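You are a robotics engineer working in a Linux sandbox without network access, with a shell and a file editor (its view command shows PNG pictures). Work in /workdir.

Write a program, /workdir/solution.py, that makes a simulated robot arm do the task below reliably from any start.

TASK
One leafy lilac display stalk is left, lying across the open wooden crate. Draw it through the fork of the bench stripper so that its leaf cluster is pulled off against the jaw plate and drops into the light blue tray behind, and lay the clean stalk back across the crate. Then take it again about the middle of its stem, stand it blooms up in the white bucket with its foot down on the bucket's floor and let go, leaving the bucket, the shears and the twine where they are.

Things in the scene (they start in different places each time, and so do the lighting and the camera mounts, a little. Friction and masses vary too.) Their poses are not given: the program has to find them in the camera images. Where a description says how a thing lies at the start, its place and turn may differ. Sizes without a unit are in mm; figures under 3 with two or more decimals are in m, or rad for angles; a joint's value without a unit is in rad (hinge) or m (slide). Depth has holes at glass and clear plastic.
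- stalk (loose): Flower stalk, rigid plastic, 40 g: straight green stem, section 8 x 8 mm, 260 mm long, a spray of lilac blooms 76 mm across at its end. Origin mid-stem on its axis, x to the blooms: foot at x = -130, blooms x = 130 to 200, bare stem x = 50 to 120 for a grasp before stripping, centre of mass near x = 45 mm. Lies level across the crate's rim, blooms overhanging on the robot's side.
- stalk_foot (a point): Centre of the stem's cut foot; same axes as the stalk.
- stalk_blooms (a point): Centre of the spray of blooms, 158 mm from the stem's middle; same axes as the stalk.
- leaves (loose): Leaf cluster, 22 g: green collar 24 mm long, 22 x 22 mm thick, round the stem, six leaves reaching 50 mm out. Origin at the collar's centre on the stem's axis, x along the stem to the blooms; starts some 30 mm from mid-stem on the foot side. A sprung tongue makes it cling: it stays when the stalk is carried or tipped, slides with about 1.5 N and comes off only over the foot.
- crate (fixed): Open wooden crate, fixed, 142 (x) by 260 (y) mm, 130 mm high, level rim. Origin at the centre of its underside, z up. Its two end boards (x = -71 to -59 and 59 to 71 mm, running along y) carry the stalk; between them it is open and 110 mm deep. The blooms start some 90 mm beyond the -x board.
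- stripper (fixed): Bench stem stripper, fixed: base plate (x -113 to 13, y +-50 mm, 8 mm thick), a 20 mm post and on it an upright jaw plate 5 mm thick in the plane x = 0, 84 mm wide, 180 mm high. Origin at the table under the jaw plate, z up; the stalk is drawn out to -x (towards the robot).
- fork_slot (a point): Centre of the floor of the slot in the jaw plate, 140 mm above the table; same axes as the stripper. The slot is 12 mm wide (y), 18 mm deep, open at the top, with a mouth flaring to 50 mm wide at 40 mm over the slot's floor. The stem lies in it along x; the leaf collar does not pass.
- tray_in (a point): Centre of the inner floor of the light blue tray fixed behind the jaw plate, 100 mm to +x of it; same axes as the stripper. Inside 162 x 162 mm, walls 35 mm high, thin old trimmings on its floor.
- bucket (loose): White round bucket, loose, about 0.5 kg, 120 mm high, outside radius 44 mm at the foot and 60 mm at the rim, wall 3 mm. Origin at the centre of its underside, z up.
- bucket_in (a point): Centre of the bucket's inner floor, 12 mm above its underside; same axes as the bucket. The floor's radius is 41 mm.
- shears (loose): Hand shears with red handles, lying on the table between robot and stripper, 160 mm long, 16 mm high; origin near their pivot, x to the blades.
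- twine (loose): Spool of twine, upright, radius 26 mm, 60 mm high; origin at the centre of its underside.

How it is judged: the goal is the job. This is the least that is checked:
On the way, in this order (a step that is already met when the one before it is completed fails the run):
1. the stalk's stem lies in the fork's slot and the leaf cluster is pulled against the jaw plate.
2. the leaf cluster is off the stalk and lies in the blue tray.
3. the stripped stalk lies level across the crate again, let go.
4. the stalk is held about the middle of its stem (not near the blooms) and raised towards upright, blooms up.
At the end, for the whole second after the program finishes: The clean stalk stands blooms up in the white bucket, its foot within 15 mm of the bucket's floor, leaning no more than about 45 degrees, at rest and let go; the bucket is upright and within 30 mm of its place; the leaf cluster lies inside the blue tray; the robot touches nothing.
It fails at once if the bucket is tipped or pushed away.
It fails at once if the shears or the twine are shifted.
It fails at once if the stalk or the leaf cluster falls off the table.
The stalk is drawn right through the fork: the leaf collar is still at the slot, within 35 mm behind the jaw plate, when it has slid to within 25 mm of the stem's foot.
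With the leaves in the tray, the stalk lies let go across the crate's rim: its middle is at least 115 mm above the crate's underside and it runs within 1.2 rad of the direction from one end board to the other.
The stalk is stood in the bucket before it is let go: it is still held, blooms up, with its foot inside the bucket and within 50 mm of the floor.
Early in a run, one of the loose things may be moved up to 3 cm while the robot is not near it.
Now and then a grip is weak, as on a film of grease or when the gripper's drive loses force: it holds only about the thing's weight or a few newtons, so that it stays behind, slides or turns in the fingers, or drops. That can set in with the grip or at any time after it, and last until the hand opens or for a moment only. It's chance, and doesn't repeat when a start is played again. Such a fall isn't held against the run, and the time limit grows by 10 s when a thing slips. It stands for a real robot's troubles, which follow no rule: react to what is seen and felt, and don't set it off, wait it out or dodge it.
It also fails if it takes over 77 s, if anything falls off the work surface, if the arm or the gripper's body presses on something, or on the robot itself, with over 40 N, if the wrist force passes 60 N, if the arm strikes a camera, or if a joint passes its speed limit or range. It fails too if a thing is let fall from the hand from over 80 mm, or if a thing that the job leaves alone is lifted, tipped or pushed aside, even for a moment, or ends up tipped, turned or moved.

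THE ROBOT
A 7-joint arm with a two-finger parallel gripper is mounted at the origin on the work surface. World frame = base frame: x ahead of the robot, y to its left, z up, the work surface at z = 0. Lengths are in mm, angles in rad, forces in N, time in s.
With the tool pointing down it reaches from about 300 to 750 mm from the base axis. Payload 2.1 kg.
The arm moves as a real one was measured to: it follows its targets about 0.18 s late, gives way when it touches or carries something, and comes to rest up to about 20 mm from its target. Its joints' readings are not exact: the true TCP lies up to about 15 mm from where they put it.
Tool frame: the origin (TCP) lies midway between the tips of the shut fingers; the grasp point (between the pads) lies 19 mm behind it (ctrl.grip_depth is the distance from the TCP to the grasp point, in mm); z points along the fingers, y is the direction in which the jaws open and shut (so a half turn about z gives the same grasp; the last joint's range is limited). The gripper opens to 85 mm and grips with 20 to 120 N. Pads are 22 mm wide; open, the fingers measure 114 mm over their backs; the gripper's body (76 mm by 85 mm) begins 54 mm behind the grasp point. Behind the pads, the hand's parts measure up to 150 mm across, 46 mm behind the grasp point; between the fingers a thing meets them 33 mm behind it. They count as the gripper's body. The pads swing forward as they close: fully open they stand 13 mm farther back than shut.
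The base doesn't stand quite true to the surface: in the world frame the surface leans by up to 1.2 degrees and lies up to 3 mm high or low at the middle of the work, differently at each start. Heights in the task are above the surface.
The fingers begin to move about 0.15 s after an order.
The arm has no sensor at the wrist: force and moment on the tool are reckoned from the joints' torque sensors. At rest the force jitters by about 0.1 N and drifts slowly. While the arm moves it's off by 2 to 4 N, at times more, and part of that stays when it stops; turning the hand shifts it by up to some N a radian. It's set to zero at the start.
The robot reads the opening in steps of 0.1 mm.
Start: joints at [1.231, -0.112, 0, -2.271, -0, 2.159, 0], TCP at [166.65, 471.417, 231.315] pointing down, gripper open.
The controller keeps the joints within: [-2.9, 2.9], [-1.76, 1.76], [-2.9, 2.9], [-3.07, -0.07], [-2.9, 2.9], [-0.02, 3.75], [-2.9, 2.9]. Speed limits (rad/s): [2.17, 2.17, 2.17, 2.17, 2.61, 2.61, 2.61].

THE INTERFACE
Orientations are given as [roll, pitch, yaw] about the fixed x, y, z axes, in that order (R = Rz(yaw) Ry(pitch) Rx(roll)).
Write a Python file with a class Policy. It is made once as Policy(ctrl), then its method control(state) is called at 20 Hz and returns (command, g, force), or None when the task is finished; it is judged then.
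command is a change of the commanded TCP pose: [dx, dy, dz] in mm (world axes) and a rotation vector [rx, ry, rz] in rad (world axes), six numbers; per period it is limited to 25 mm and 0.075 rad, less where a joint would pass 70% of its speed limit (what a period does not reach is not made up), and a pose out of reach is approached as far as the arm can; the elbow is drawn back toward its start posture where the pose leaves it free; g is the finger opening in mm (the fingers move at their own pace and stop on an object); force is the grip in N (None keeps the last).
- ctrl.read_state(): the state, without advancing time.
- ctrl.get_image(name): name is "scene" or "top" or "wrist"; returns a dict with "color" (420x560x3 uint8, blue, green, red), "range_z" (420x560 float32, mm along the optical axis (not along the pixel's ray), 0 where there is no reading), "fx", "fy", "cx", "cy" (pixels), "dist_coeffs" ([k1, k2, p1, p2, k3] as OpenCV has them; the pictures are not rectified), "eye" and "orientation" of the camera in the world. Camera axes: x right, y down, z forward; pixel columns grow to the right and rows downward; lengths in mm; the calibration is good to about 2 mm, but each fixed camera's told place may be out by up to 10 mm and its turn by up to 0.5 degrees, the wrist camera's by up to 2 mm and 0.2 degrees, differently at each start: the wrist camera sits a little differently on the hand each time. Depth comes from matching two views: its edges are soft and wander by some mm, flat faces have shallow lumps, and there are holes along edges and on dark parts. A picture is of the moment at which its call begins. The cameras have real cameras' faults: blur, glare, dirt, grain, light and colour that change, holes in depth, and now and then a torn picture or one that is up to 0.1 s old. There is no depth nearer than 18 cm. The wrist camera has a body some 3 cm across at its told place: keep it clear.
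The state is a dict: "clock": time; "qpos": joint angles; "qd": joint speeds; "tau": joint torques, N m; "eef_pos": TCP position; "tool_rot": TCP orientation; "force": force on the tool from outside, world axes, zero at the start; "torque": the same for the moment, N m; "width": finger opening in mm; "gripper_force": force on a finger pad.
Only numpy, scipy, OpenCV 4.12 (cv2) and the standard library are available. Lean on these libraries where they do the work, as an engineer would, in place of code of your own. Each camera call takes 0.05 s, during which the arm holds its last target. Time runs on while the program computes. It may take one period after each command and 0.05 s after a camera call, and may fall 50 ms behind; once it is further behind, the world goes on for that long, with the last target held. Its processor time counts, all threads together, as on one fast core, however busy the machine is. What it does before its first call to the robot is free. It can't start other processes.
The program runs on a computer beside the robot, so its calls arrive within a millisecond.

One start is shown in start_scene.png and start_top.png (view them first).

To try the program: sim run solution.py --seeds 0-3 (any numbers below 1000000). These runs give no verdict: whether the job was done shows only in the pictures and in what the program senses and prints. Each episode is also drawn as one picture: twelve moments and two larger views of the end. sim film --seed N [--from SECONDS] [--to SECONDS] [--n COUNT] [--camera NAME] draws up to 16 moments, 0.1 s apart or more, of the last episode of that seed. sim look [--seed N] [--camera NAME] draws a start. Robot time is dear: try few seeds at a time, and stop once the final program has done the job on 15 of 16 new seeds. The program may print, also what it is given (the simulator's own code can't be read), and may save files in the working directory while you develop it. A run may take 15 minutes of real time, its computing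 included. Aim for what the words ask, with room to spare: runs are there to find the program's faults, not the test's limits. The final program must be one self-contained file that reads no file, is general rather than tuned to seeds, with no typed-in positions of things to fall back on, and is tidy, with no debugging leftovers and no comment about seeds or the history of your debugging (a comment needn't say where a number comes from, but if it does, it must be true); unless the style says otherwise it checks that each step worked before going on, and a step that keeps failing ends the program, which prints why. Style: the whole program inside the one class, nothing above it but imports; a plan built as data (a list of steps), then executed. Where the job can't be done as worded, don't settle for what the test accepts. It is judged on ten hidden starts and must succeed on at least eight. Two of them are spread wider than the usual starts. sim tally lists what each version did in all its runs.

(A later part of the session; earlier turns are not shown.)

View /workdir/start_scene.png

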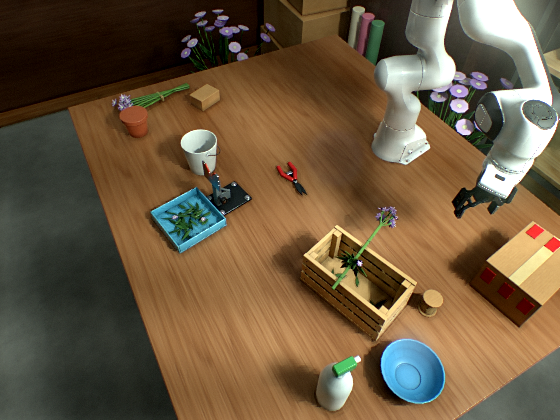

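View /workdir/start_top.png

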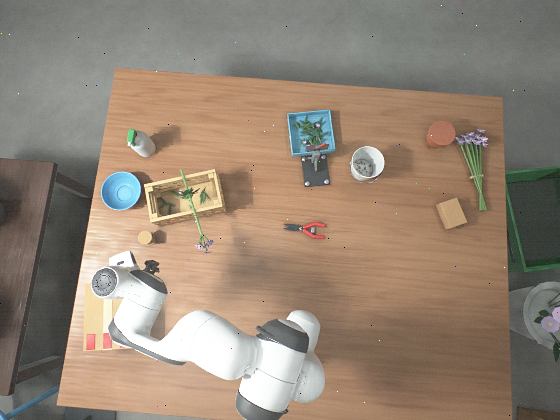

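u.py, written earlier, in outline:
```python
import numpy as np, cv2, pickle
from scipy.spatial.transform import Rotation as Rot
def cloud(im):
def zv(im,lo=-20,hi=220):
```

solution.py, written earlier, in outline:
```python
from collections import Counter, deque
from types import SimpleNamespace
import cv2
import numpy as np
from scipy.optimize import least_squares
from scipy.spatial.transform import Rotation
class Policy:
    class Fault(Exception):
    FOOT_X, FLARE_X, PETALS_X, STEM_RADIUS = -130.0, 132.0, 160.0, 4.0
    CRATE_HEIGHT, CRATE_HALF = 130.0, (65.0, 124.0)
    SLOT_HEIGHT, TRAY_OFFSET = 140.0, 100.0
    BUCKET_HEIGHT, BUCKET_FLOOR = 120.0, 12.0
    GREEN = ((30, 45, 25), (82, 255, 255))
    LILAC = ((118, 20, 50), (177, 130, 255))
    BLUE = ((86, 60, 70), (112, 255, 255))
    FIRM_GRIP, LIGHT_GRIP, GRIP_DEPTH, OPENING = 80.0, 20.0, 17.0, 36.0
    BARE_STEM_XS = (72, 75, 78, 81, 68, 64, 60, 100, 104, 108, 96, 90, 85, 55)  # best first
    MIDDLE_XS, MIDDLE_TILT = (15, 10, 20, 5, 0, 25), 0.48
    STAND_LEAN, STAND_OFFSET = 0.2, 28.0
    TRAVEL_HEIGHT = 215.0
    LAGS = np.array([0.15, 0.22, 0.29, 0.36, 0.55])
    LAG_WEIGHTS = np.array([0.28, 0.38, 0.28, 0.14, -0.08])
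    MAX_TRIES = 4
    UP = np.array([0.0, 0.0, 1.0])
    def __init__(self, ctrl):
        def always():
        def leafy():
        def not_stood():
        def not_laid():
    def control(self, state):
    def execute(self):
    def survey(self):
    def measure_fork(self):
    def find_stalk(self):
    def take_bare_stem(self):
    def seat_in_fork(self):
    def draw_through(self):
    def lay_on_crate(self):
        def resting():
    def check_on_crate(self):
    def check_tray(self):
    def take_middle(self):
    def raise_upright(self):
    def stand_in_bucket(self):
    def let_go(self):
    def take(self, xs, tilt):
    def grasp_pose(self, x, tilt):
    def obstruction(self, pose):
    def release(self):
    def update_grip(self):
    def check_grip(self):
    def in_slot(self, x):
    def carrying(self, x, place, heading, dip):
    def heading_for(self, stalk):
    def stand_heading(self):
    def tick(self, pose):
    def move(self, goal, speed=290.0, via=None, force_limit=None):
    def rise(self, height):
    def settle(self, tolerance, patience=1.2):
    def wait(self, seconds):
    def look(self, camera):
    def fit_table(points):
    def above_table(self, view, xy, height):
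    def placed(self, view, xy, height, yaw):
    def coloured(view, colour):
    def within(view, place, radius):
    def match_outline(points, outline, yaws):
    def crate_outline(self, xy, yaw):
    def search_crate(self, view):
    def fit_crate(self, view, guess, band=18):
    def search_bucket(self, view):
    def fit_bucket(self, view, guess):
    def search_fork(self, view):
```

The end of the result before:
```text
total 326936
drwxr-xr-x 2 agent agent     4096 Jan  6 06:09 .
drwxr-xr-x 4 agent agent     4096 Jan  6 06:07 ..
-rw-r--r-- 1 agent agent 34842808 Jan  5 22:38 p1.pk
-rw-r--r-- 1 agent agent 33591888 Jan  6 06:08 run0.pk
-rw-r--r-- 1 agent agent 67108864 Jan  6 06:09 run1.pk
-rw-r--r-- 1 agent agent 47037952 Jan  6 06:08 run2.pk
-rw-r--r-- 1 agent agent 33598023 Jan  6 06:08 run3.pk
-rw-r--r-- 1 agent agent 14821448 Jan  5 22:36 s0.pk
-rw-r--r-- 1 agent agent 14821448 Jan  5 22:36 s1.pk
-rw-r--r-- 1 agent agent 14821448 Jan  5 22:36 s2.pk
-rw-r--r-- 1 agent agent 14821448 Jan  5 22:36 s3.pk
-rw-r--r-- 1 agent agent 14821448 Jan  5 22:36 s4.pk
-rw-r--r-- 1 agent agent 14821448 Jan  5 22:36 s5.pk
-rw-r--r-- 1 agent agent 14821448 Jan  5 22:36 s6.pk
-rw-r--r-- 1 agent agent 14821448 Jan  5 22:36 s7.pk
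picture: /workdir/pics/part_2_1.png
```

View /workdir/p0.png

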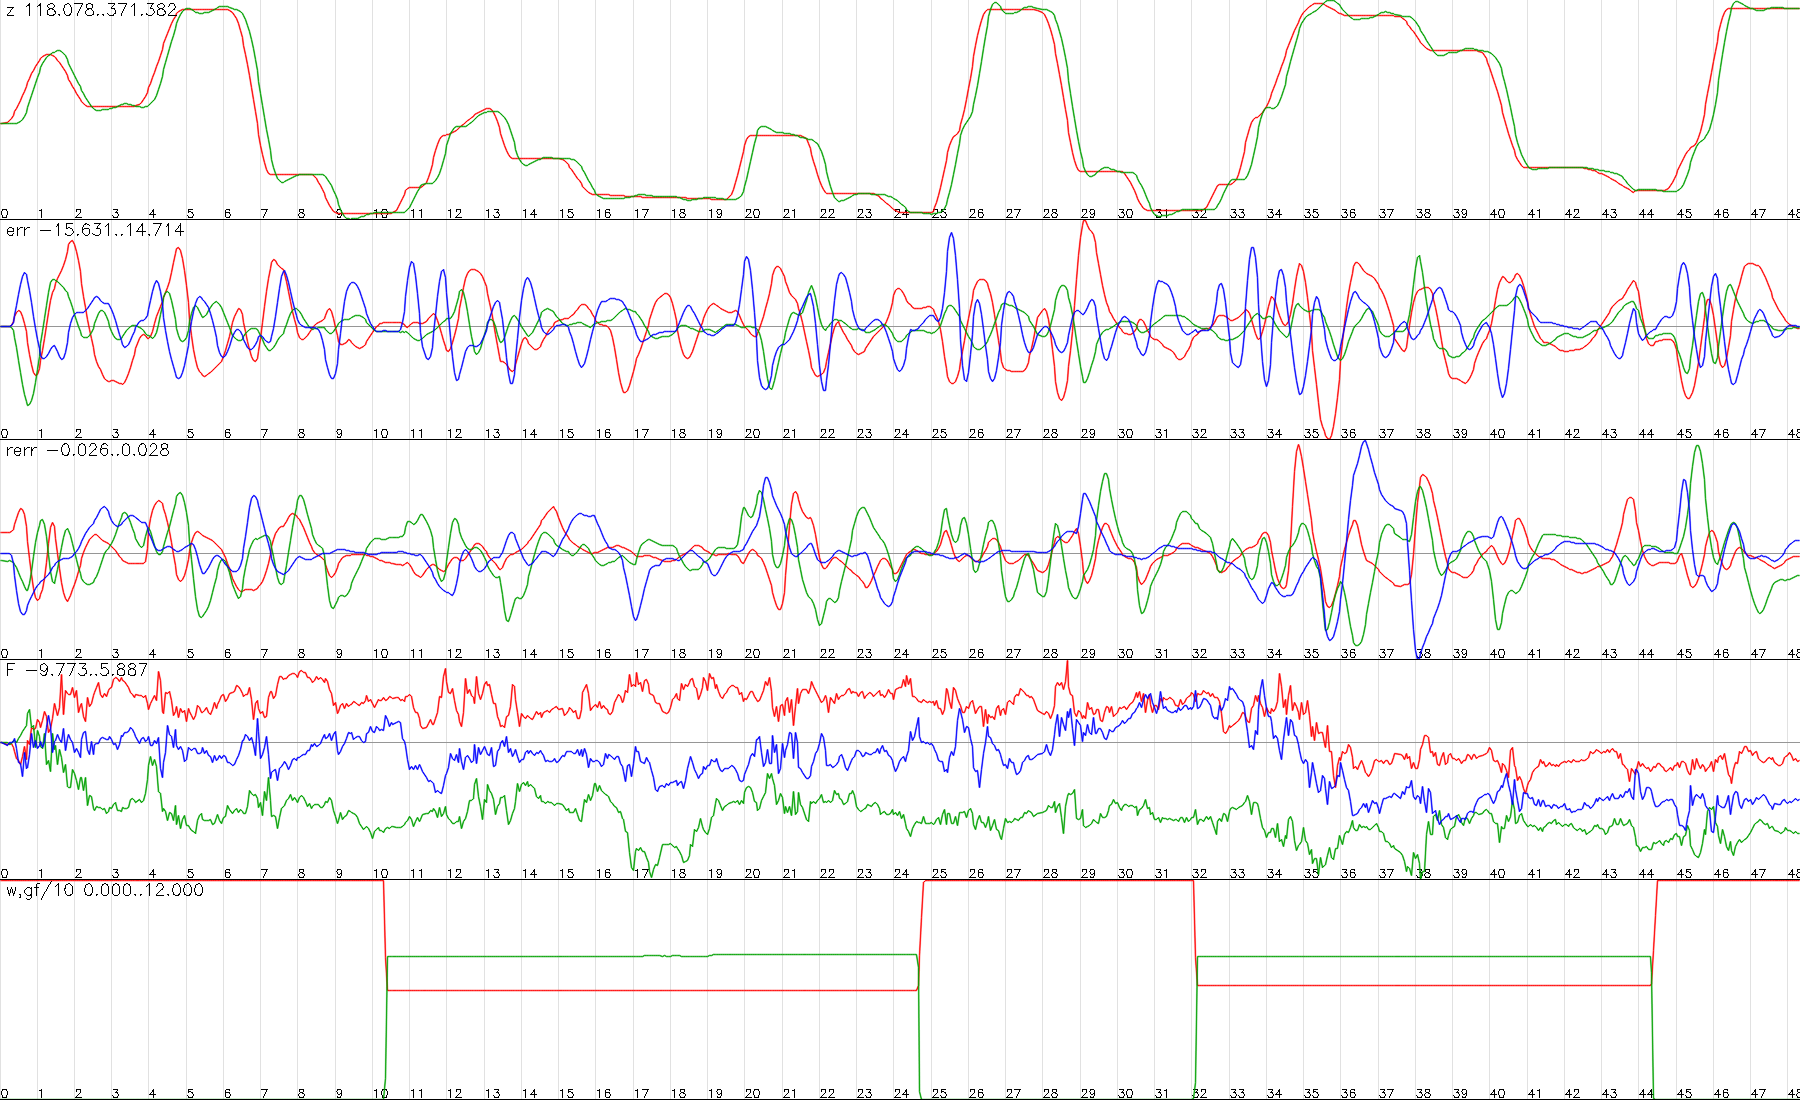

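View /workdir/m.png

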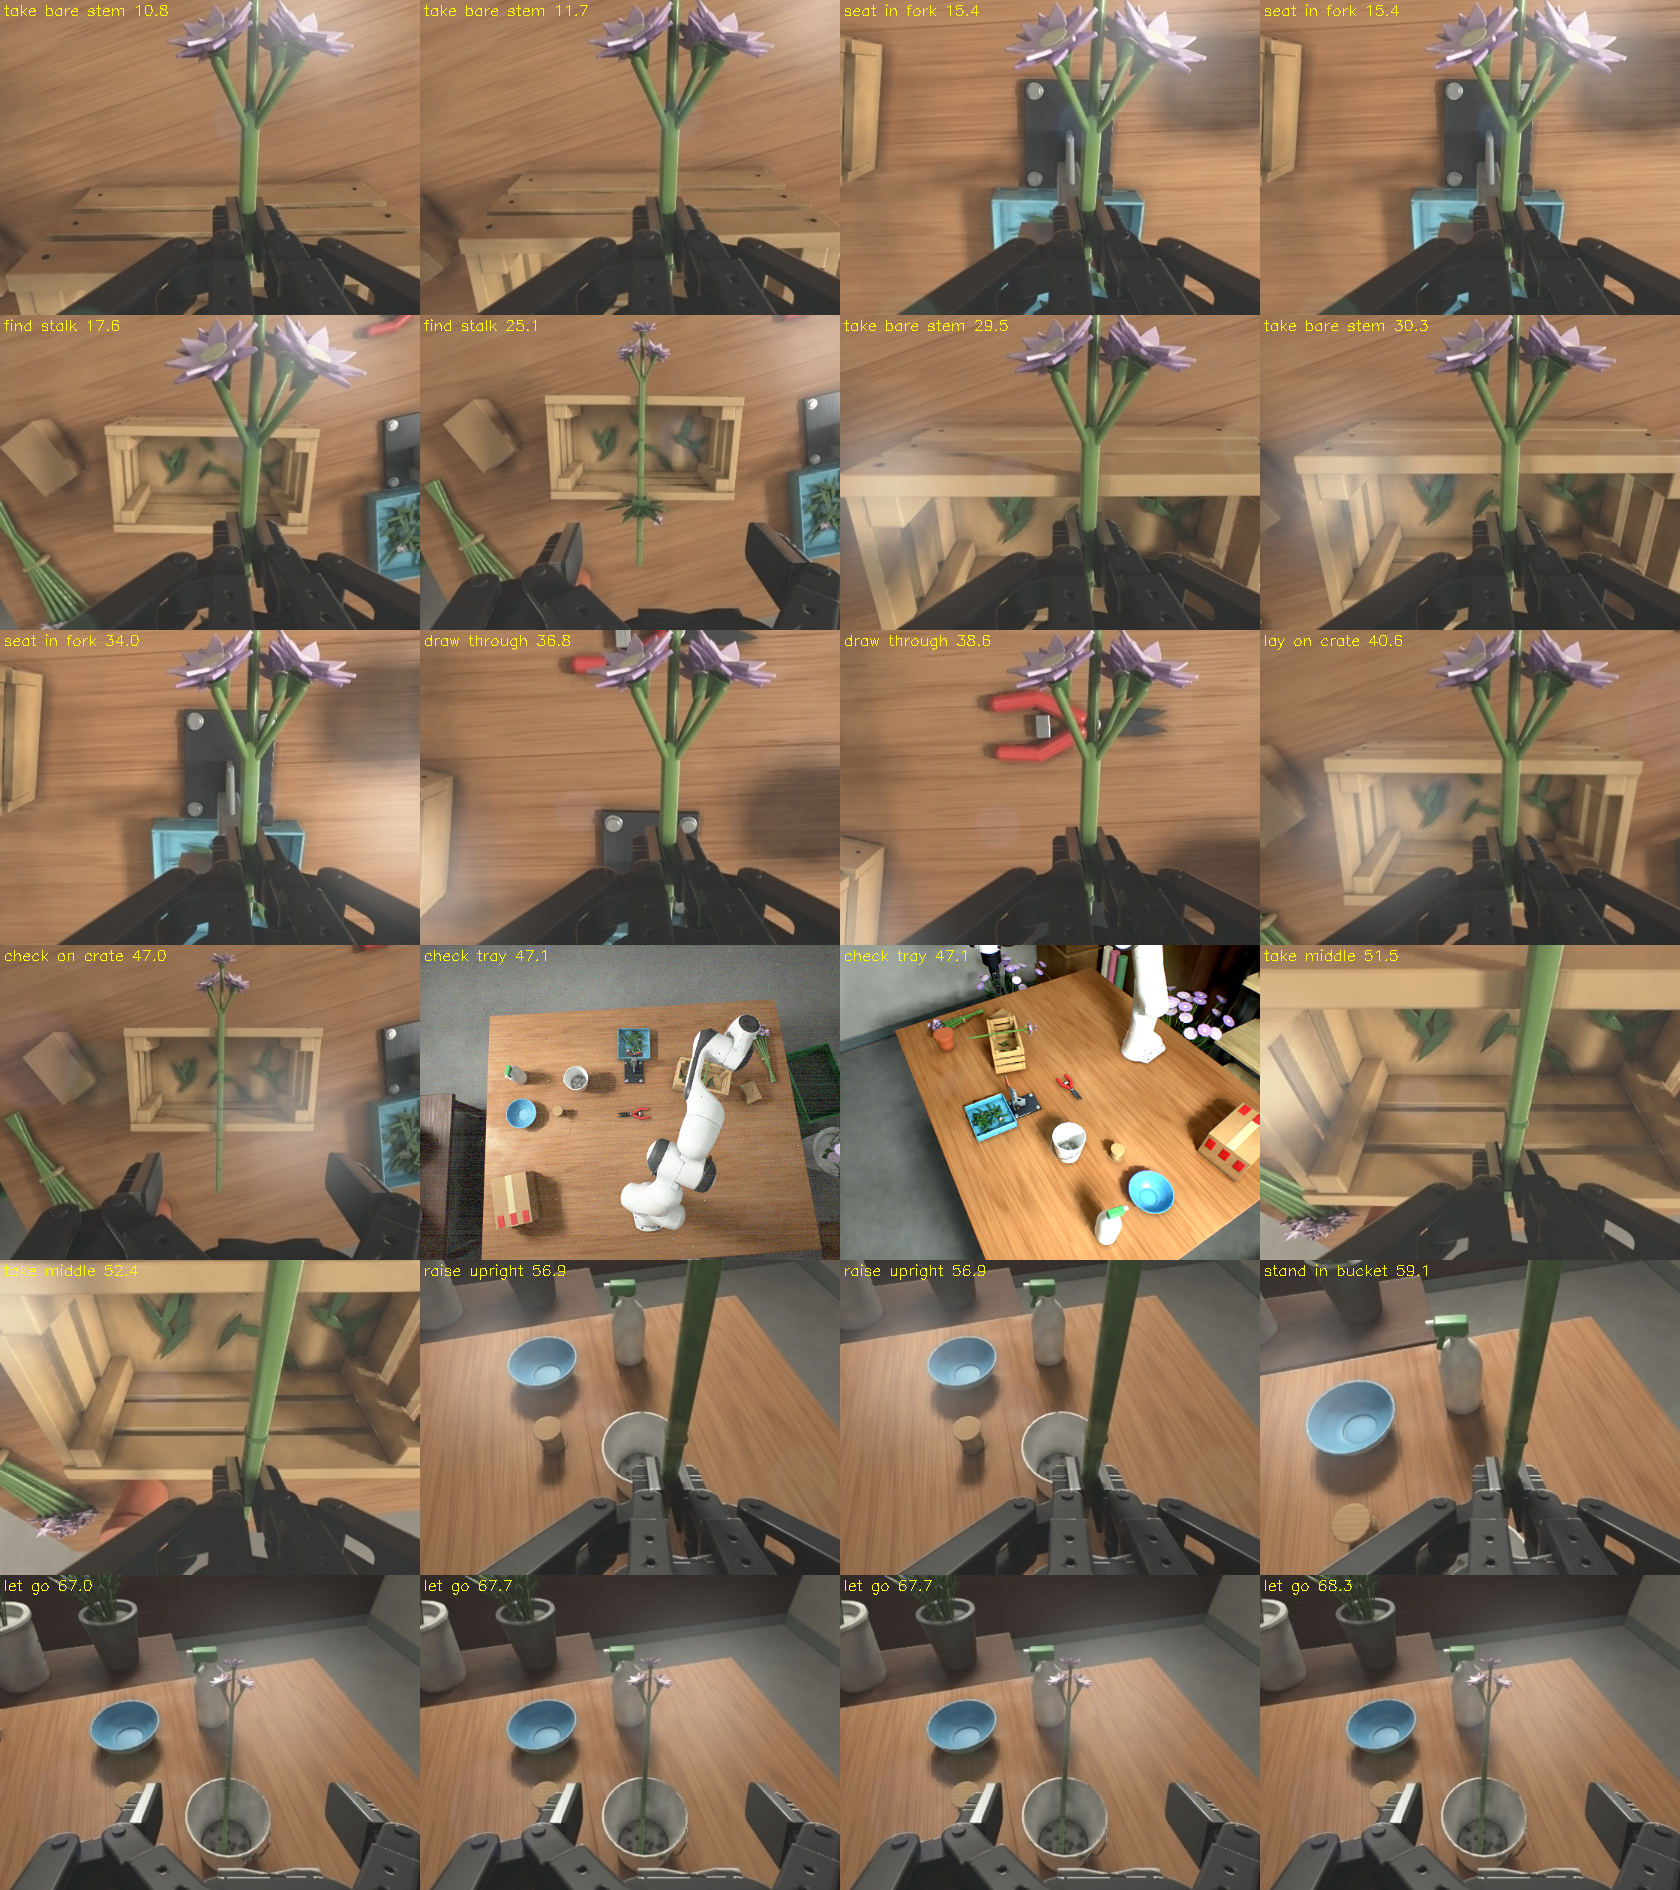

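```bash
cd /workdir; cat >> u.py <<'E'
class Cc:
    st=None
    def get_image(s,n): return dict(s.im,range_z=s.im['range_z'].astype(np.float32))
    def read_state(s): return s.st
def load(seed):
    from solution import Policy
    log,ims=pickle.load(open(f'd/run{seed}.pk','rb'));c=Cc();p=Policy(c)
    def look(i): c.im=i[3];c.st=i[2];return p.look(i[1])
    v=look(ims[0]);p.slope=v.table[:2];p.crate=p.fit_crate(v,p.search_crate(v));p.fork=p.search_fork(v);p.bucket=p.fit_bucket(v,p.search_bucket(v))
    return p,log,ims,look
E
cat > t6.py <<'E'
from u import *
U=pickle._Unpickler(open('d/run1.pk','rb'))
try: U.load()
except Exception as e:
    T=[v for v in U.memo.values() if isinstance(v,tuple) and len(v)==4]
    pickle.dump(([v for v in T if isinstance(v[3],str) and isinstance(v[0],dict)],[v for v in T if isinstance(v[3],dict)]),open('d/run1.pk','wb'))
p,log,ims,look=load(2);print(p.slope,p.crate)
for i in ims:
    if i[1]=='wrist' and i[0] in('find stalk','lay on crate','check on crate'):
        v=look(i);m=(abs(v.height-130)<4)&~p.coloured(v,p.GREEN);q=(v.points[m]-p.crate.pos)@np.array([p.along(-.3),p.along(-.3+np.pi/2)]).T
        q=q[(abs(q[:,0])<100)&(abs(q[:,1])<150)];a=q[(q[:,0]<-40)&(abs(q[:,1])<90)]
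        print(i[2]['eef_pos'],v.table,np.percentile(a[:,0],[50,98]),np.percentile(q[:,1],[1,99]))
T=[]
for s in range(4):
    p,log,ims,look=load(s)
    i=[i for i in ims if i[0]=='let go'][0];v=look(i);print(s,p.find_blooms(v),p.fit_stalk(v) is None,getattr(p,'dbg',0))
    for n in ('find stalk','measure fork','raise upright'): print('   ',n,look([i for i in ims if i[0]==n][0]).table[:2]-p.slope)
    o=i[3]['color'].copy();o[p.coloured(v,p.LILAC)]=(255,0,255);o[p.coloured(v,p.GREEN)]=(0,255,0);T.append(np.hstack([i[3]['color'],o,zv(i[3],0,330)]))
cv2.imwrite('m.png',np.vstack(T))
# response
X=[[],[],[]];Y=[[],[],[]]
for s in range(4):
    log,_=pickle.load(open(f'd/run{s}.pk','rb'))
    t=np.array([l[0]['clock'] for l in log]);P=np.array([l[0]['eef_pos'] for l in log]);E=np.array([l[2][:3] for l in log]);C=np.array([l[1][:3] for l in log])+(.1*(E+E.clip(-2,2))).cumsum(0)+.2*E
    tc=np.r_[t[1:]-.05,t[-1]];tt=np.c_[tc-.049,tc].ravel()
    for k in range(3):
        cc=np.c_[np.r_[C[0,k],C[:-1,k]],C[:,k]].ravel()
        F=np.array([np.interp(t-L,tt,cc) for L in (.1,.2,.3,.4,.55,.75)]).T
        X[k].append(F[8:]-F[:-8]);Y[k].append(P[8:,k]-P[:-8,k])
for k in range(3):
    A,b=np.vstack(X[k]),np.hstack(Y[k]);w=np.linalg.lstsq(A,b)[0];print(w,w.sum(),w@[.1,.2,.3,.4,.55,.75],(A@w-b).std())
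E
python3 t6.py
```

View /workdir/m.png

```text
[0.006 0.015] namespace(pos=array([ 564.18 , -312.999,  129.719]), yaw=np.float64(-0.2857508067655288), dip=np.float64(-0.0017859048485736183))
[ 505.832 -294.343  362.342] [  0.026  -0.009 -14.864] [-56.796 -50.608] [-139.325  113.306]
[ 526.529 -298.064  327.701] [  0.027  -0.008 -15.067] [-56.997 -51.375] [-138.472  115.001]
[ 563.99  -326.165  362.501] [  0.026  -0.01  -16.889] [-55.851 -50.941] [-138.562  114.492]
[ 529.463 -302.88   212.065] [  0.026  -0.008 -14.984] [-58.794 -52.776] [-136.9    117.734]
[ 561.558 -324.405  362.727] [  0.026  -0.01  -16.804] [-55.753 -50.889] [-138.622  114.763]
0 [array([614.723, 484.432, 254.48 ], dtype=float32)] False (240, np.float64(272.93570614689696), 18)
    find stalk [ 0.028 -0.024]
    measure fork [0.034 0.002]
    raise upright [ 0.013 -0.014]
1 [array([ 812.835, -620.404,   55.21 ], dtype=float32)] True 0
    find stalk [ 0.037 -0.   ]
    measure fork [ 0.035 -0.004]
    raise upright [ 0.036 -0.002]
2 [array([646.833, 447.804, 251.266], dtype=float32)] False (186, np.float64(278.2127562880692), 21)
    find stalk [ 0.019 -0.024]
    measure fork [0.029 0.001]
    raise upright [ 0.008 -0.014]
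3 [array([ 823.973, -656.737,   55.66 ], dtype=float32), array([ 598.594, -354.405,  250.825], dtype=float32)] False (240, np.float64(271.0206800968172), 27)
    find stalk [0.032 0.016]
    measure fork [0.033 0.01 ]
    raise upright [0.035 0.012]
[ 0.232 -0.391  0.974  0.428 -0.43   0.144] 0.9574225852954521 0.27979246491604315 5.020756693007294
[ 0.145  0.223  0.374  0.641 -0.467  0.085] 1.000690523873112 0.23444861191694863 3.0128867755864768
[ 0.121  0.138  0.559  0.408 -0.236  0.013] 1.0035852962498026 0.25064071959316053 3.3479192077843263
```

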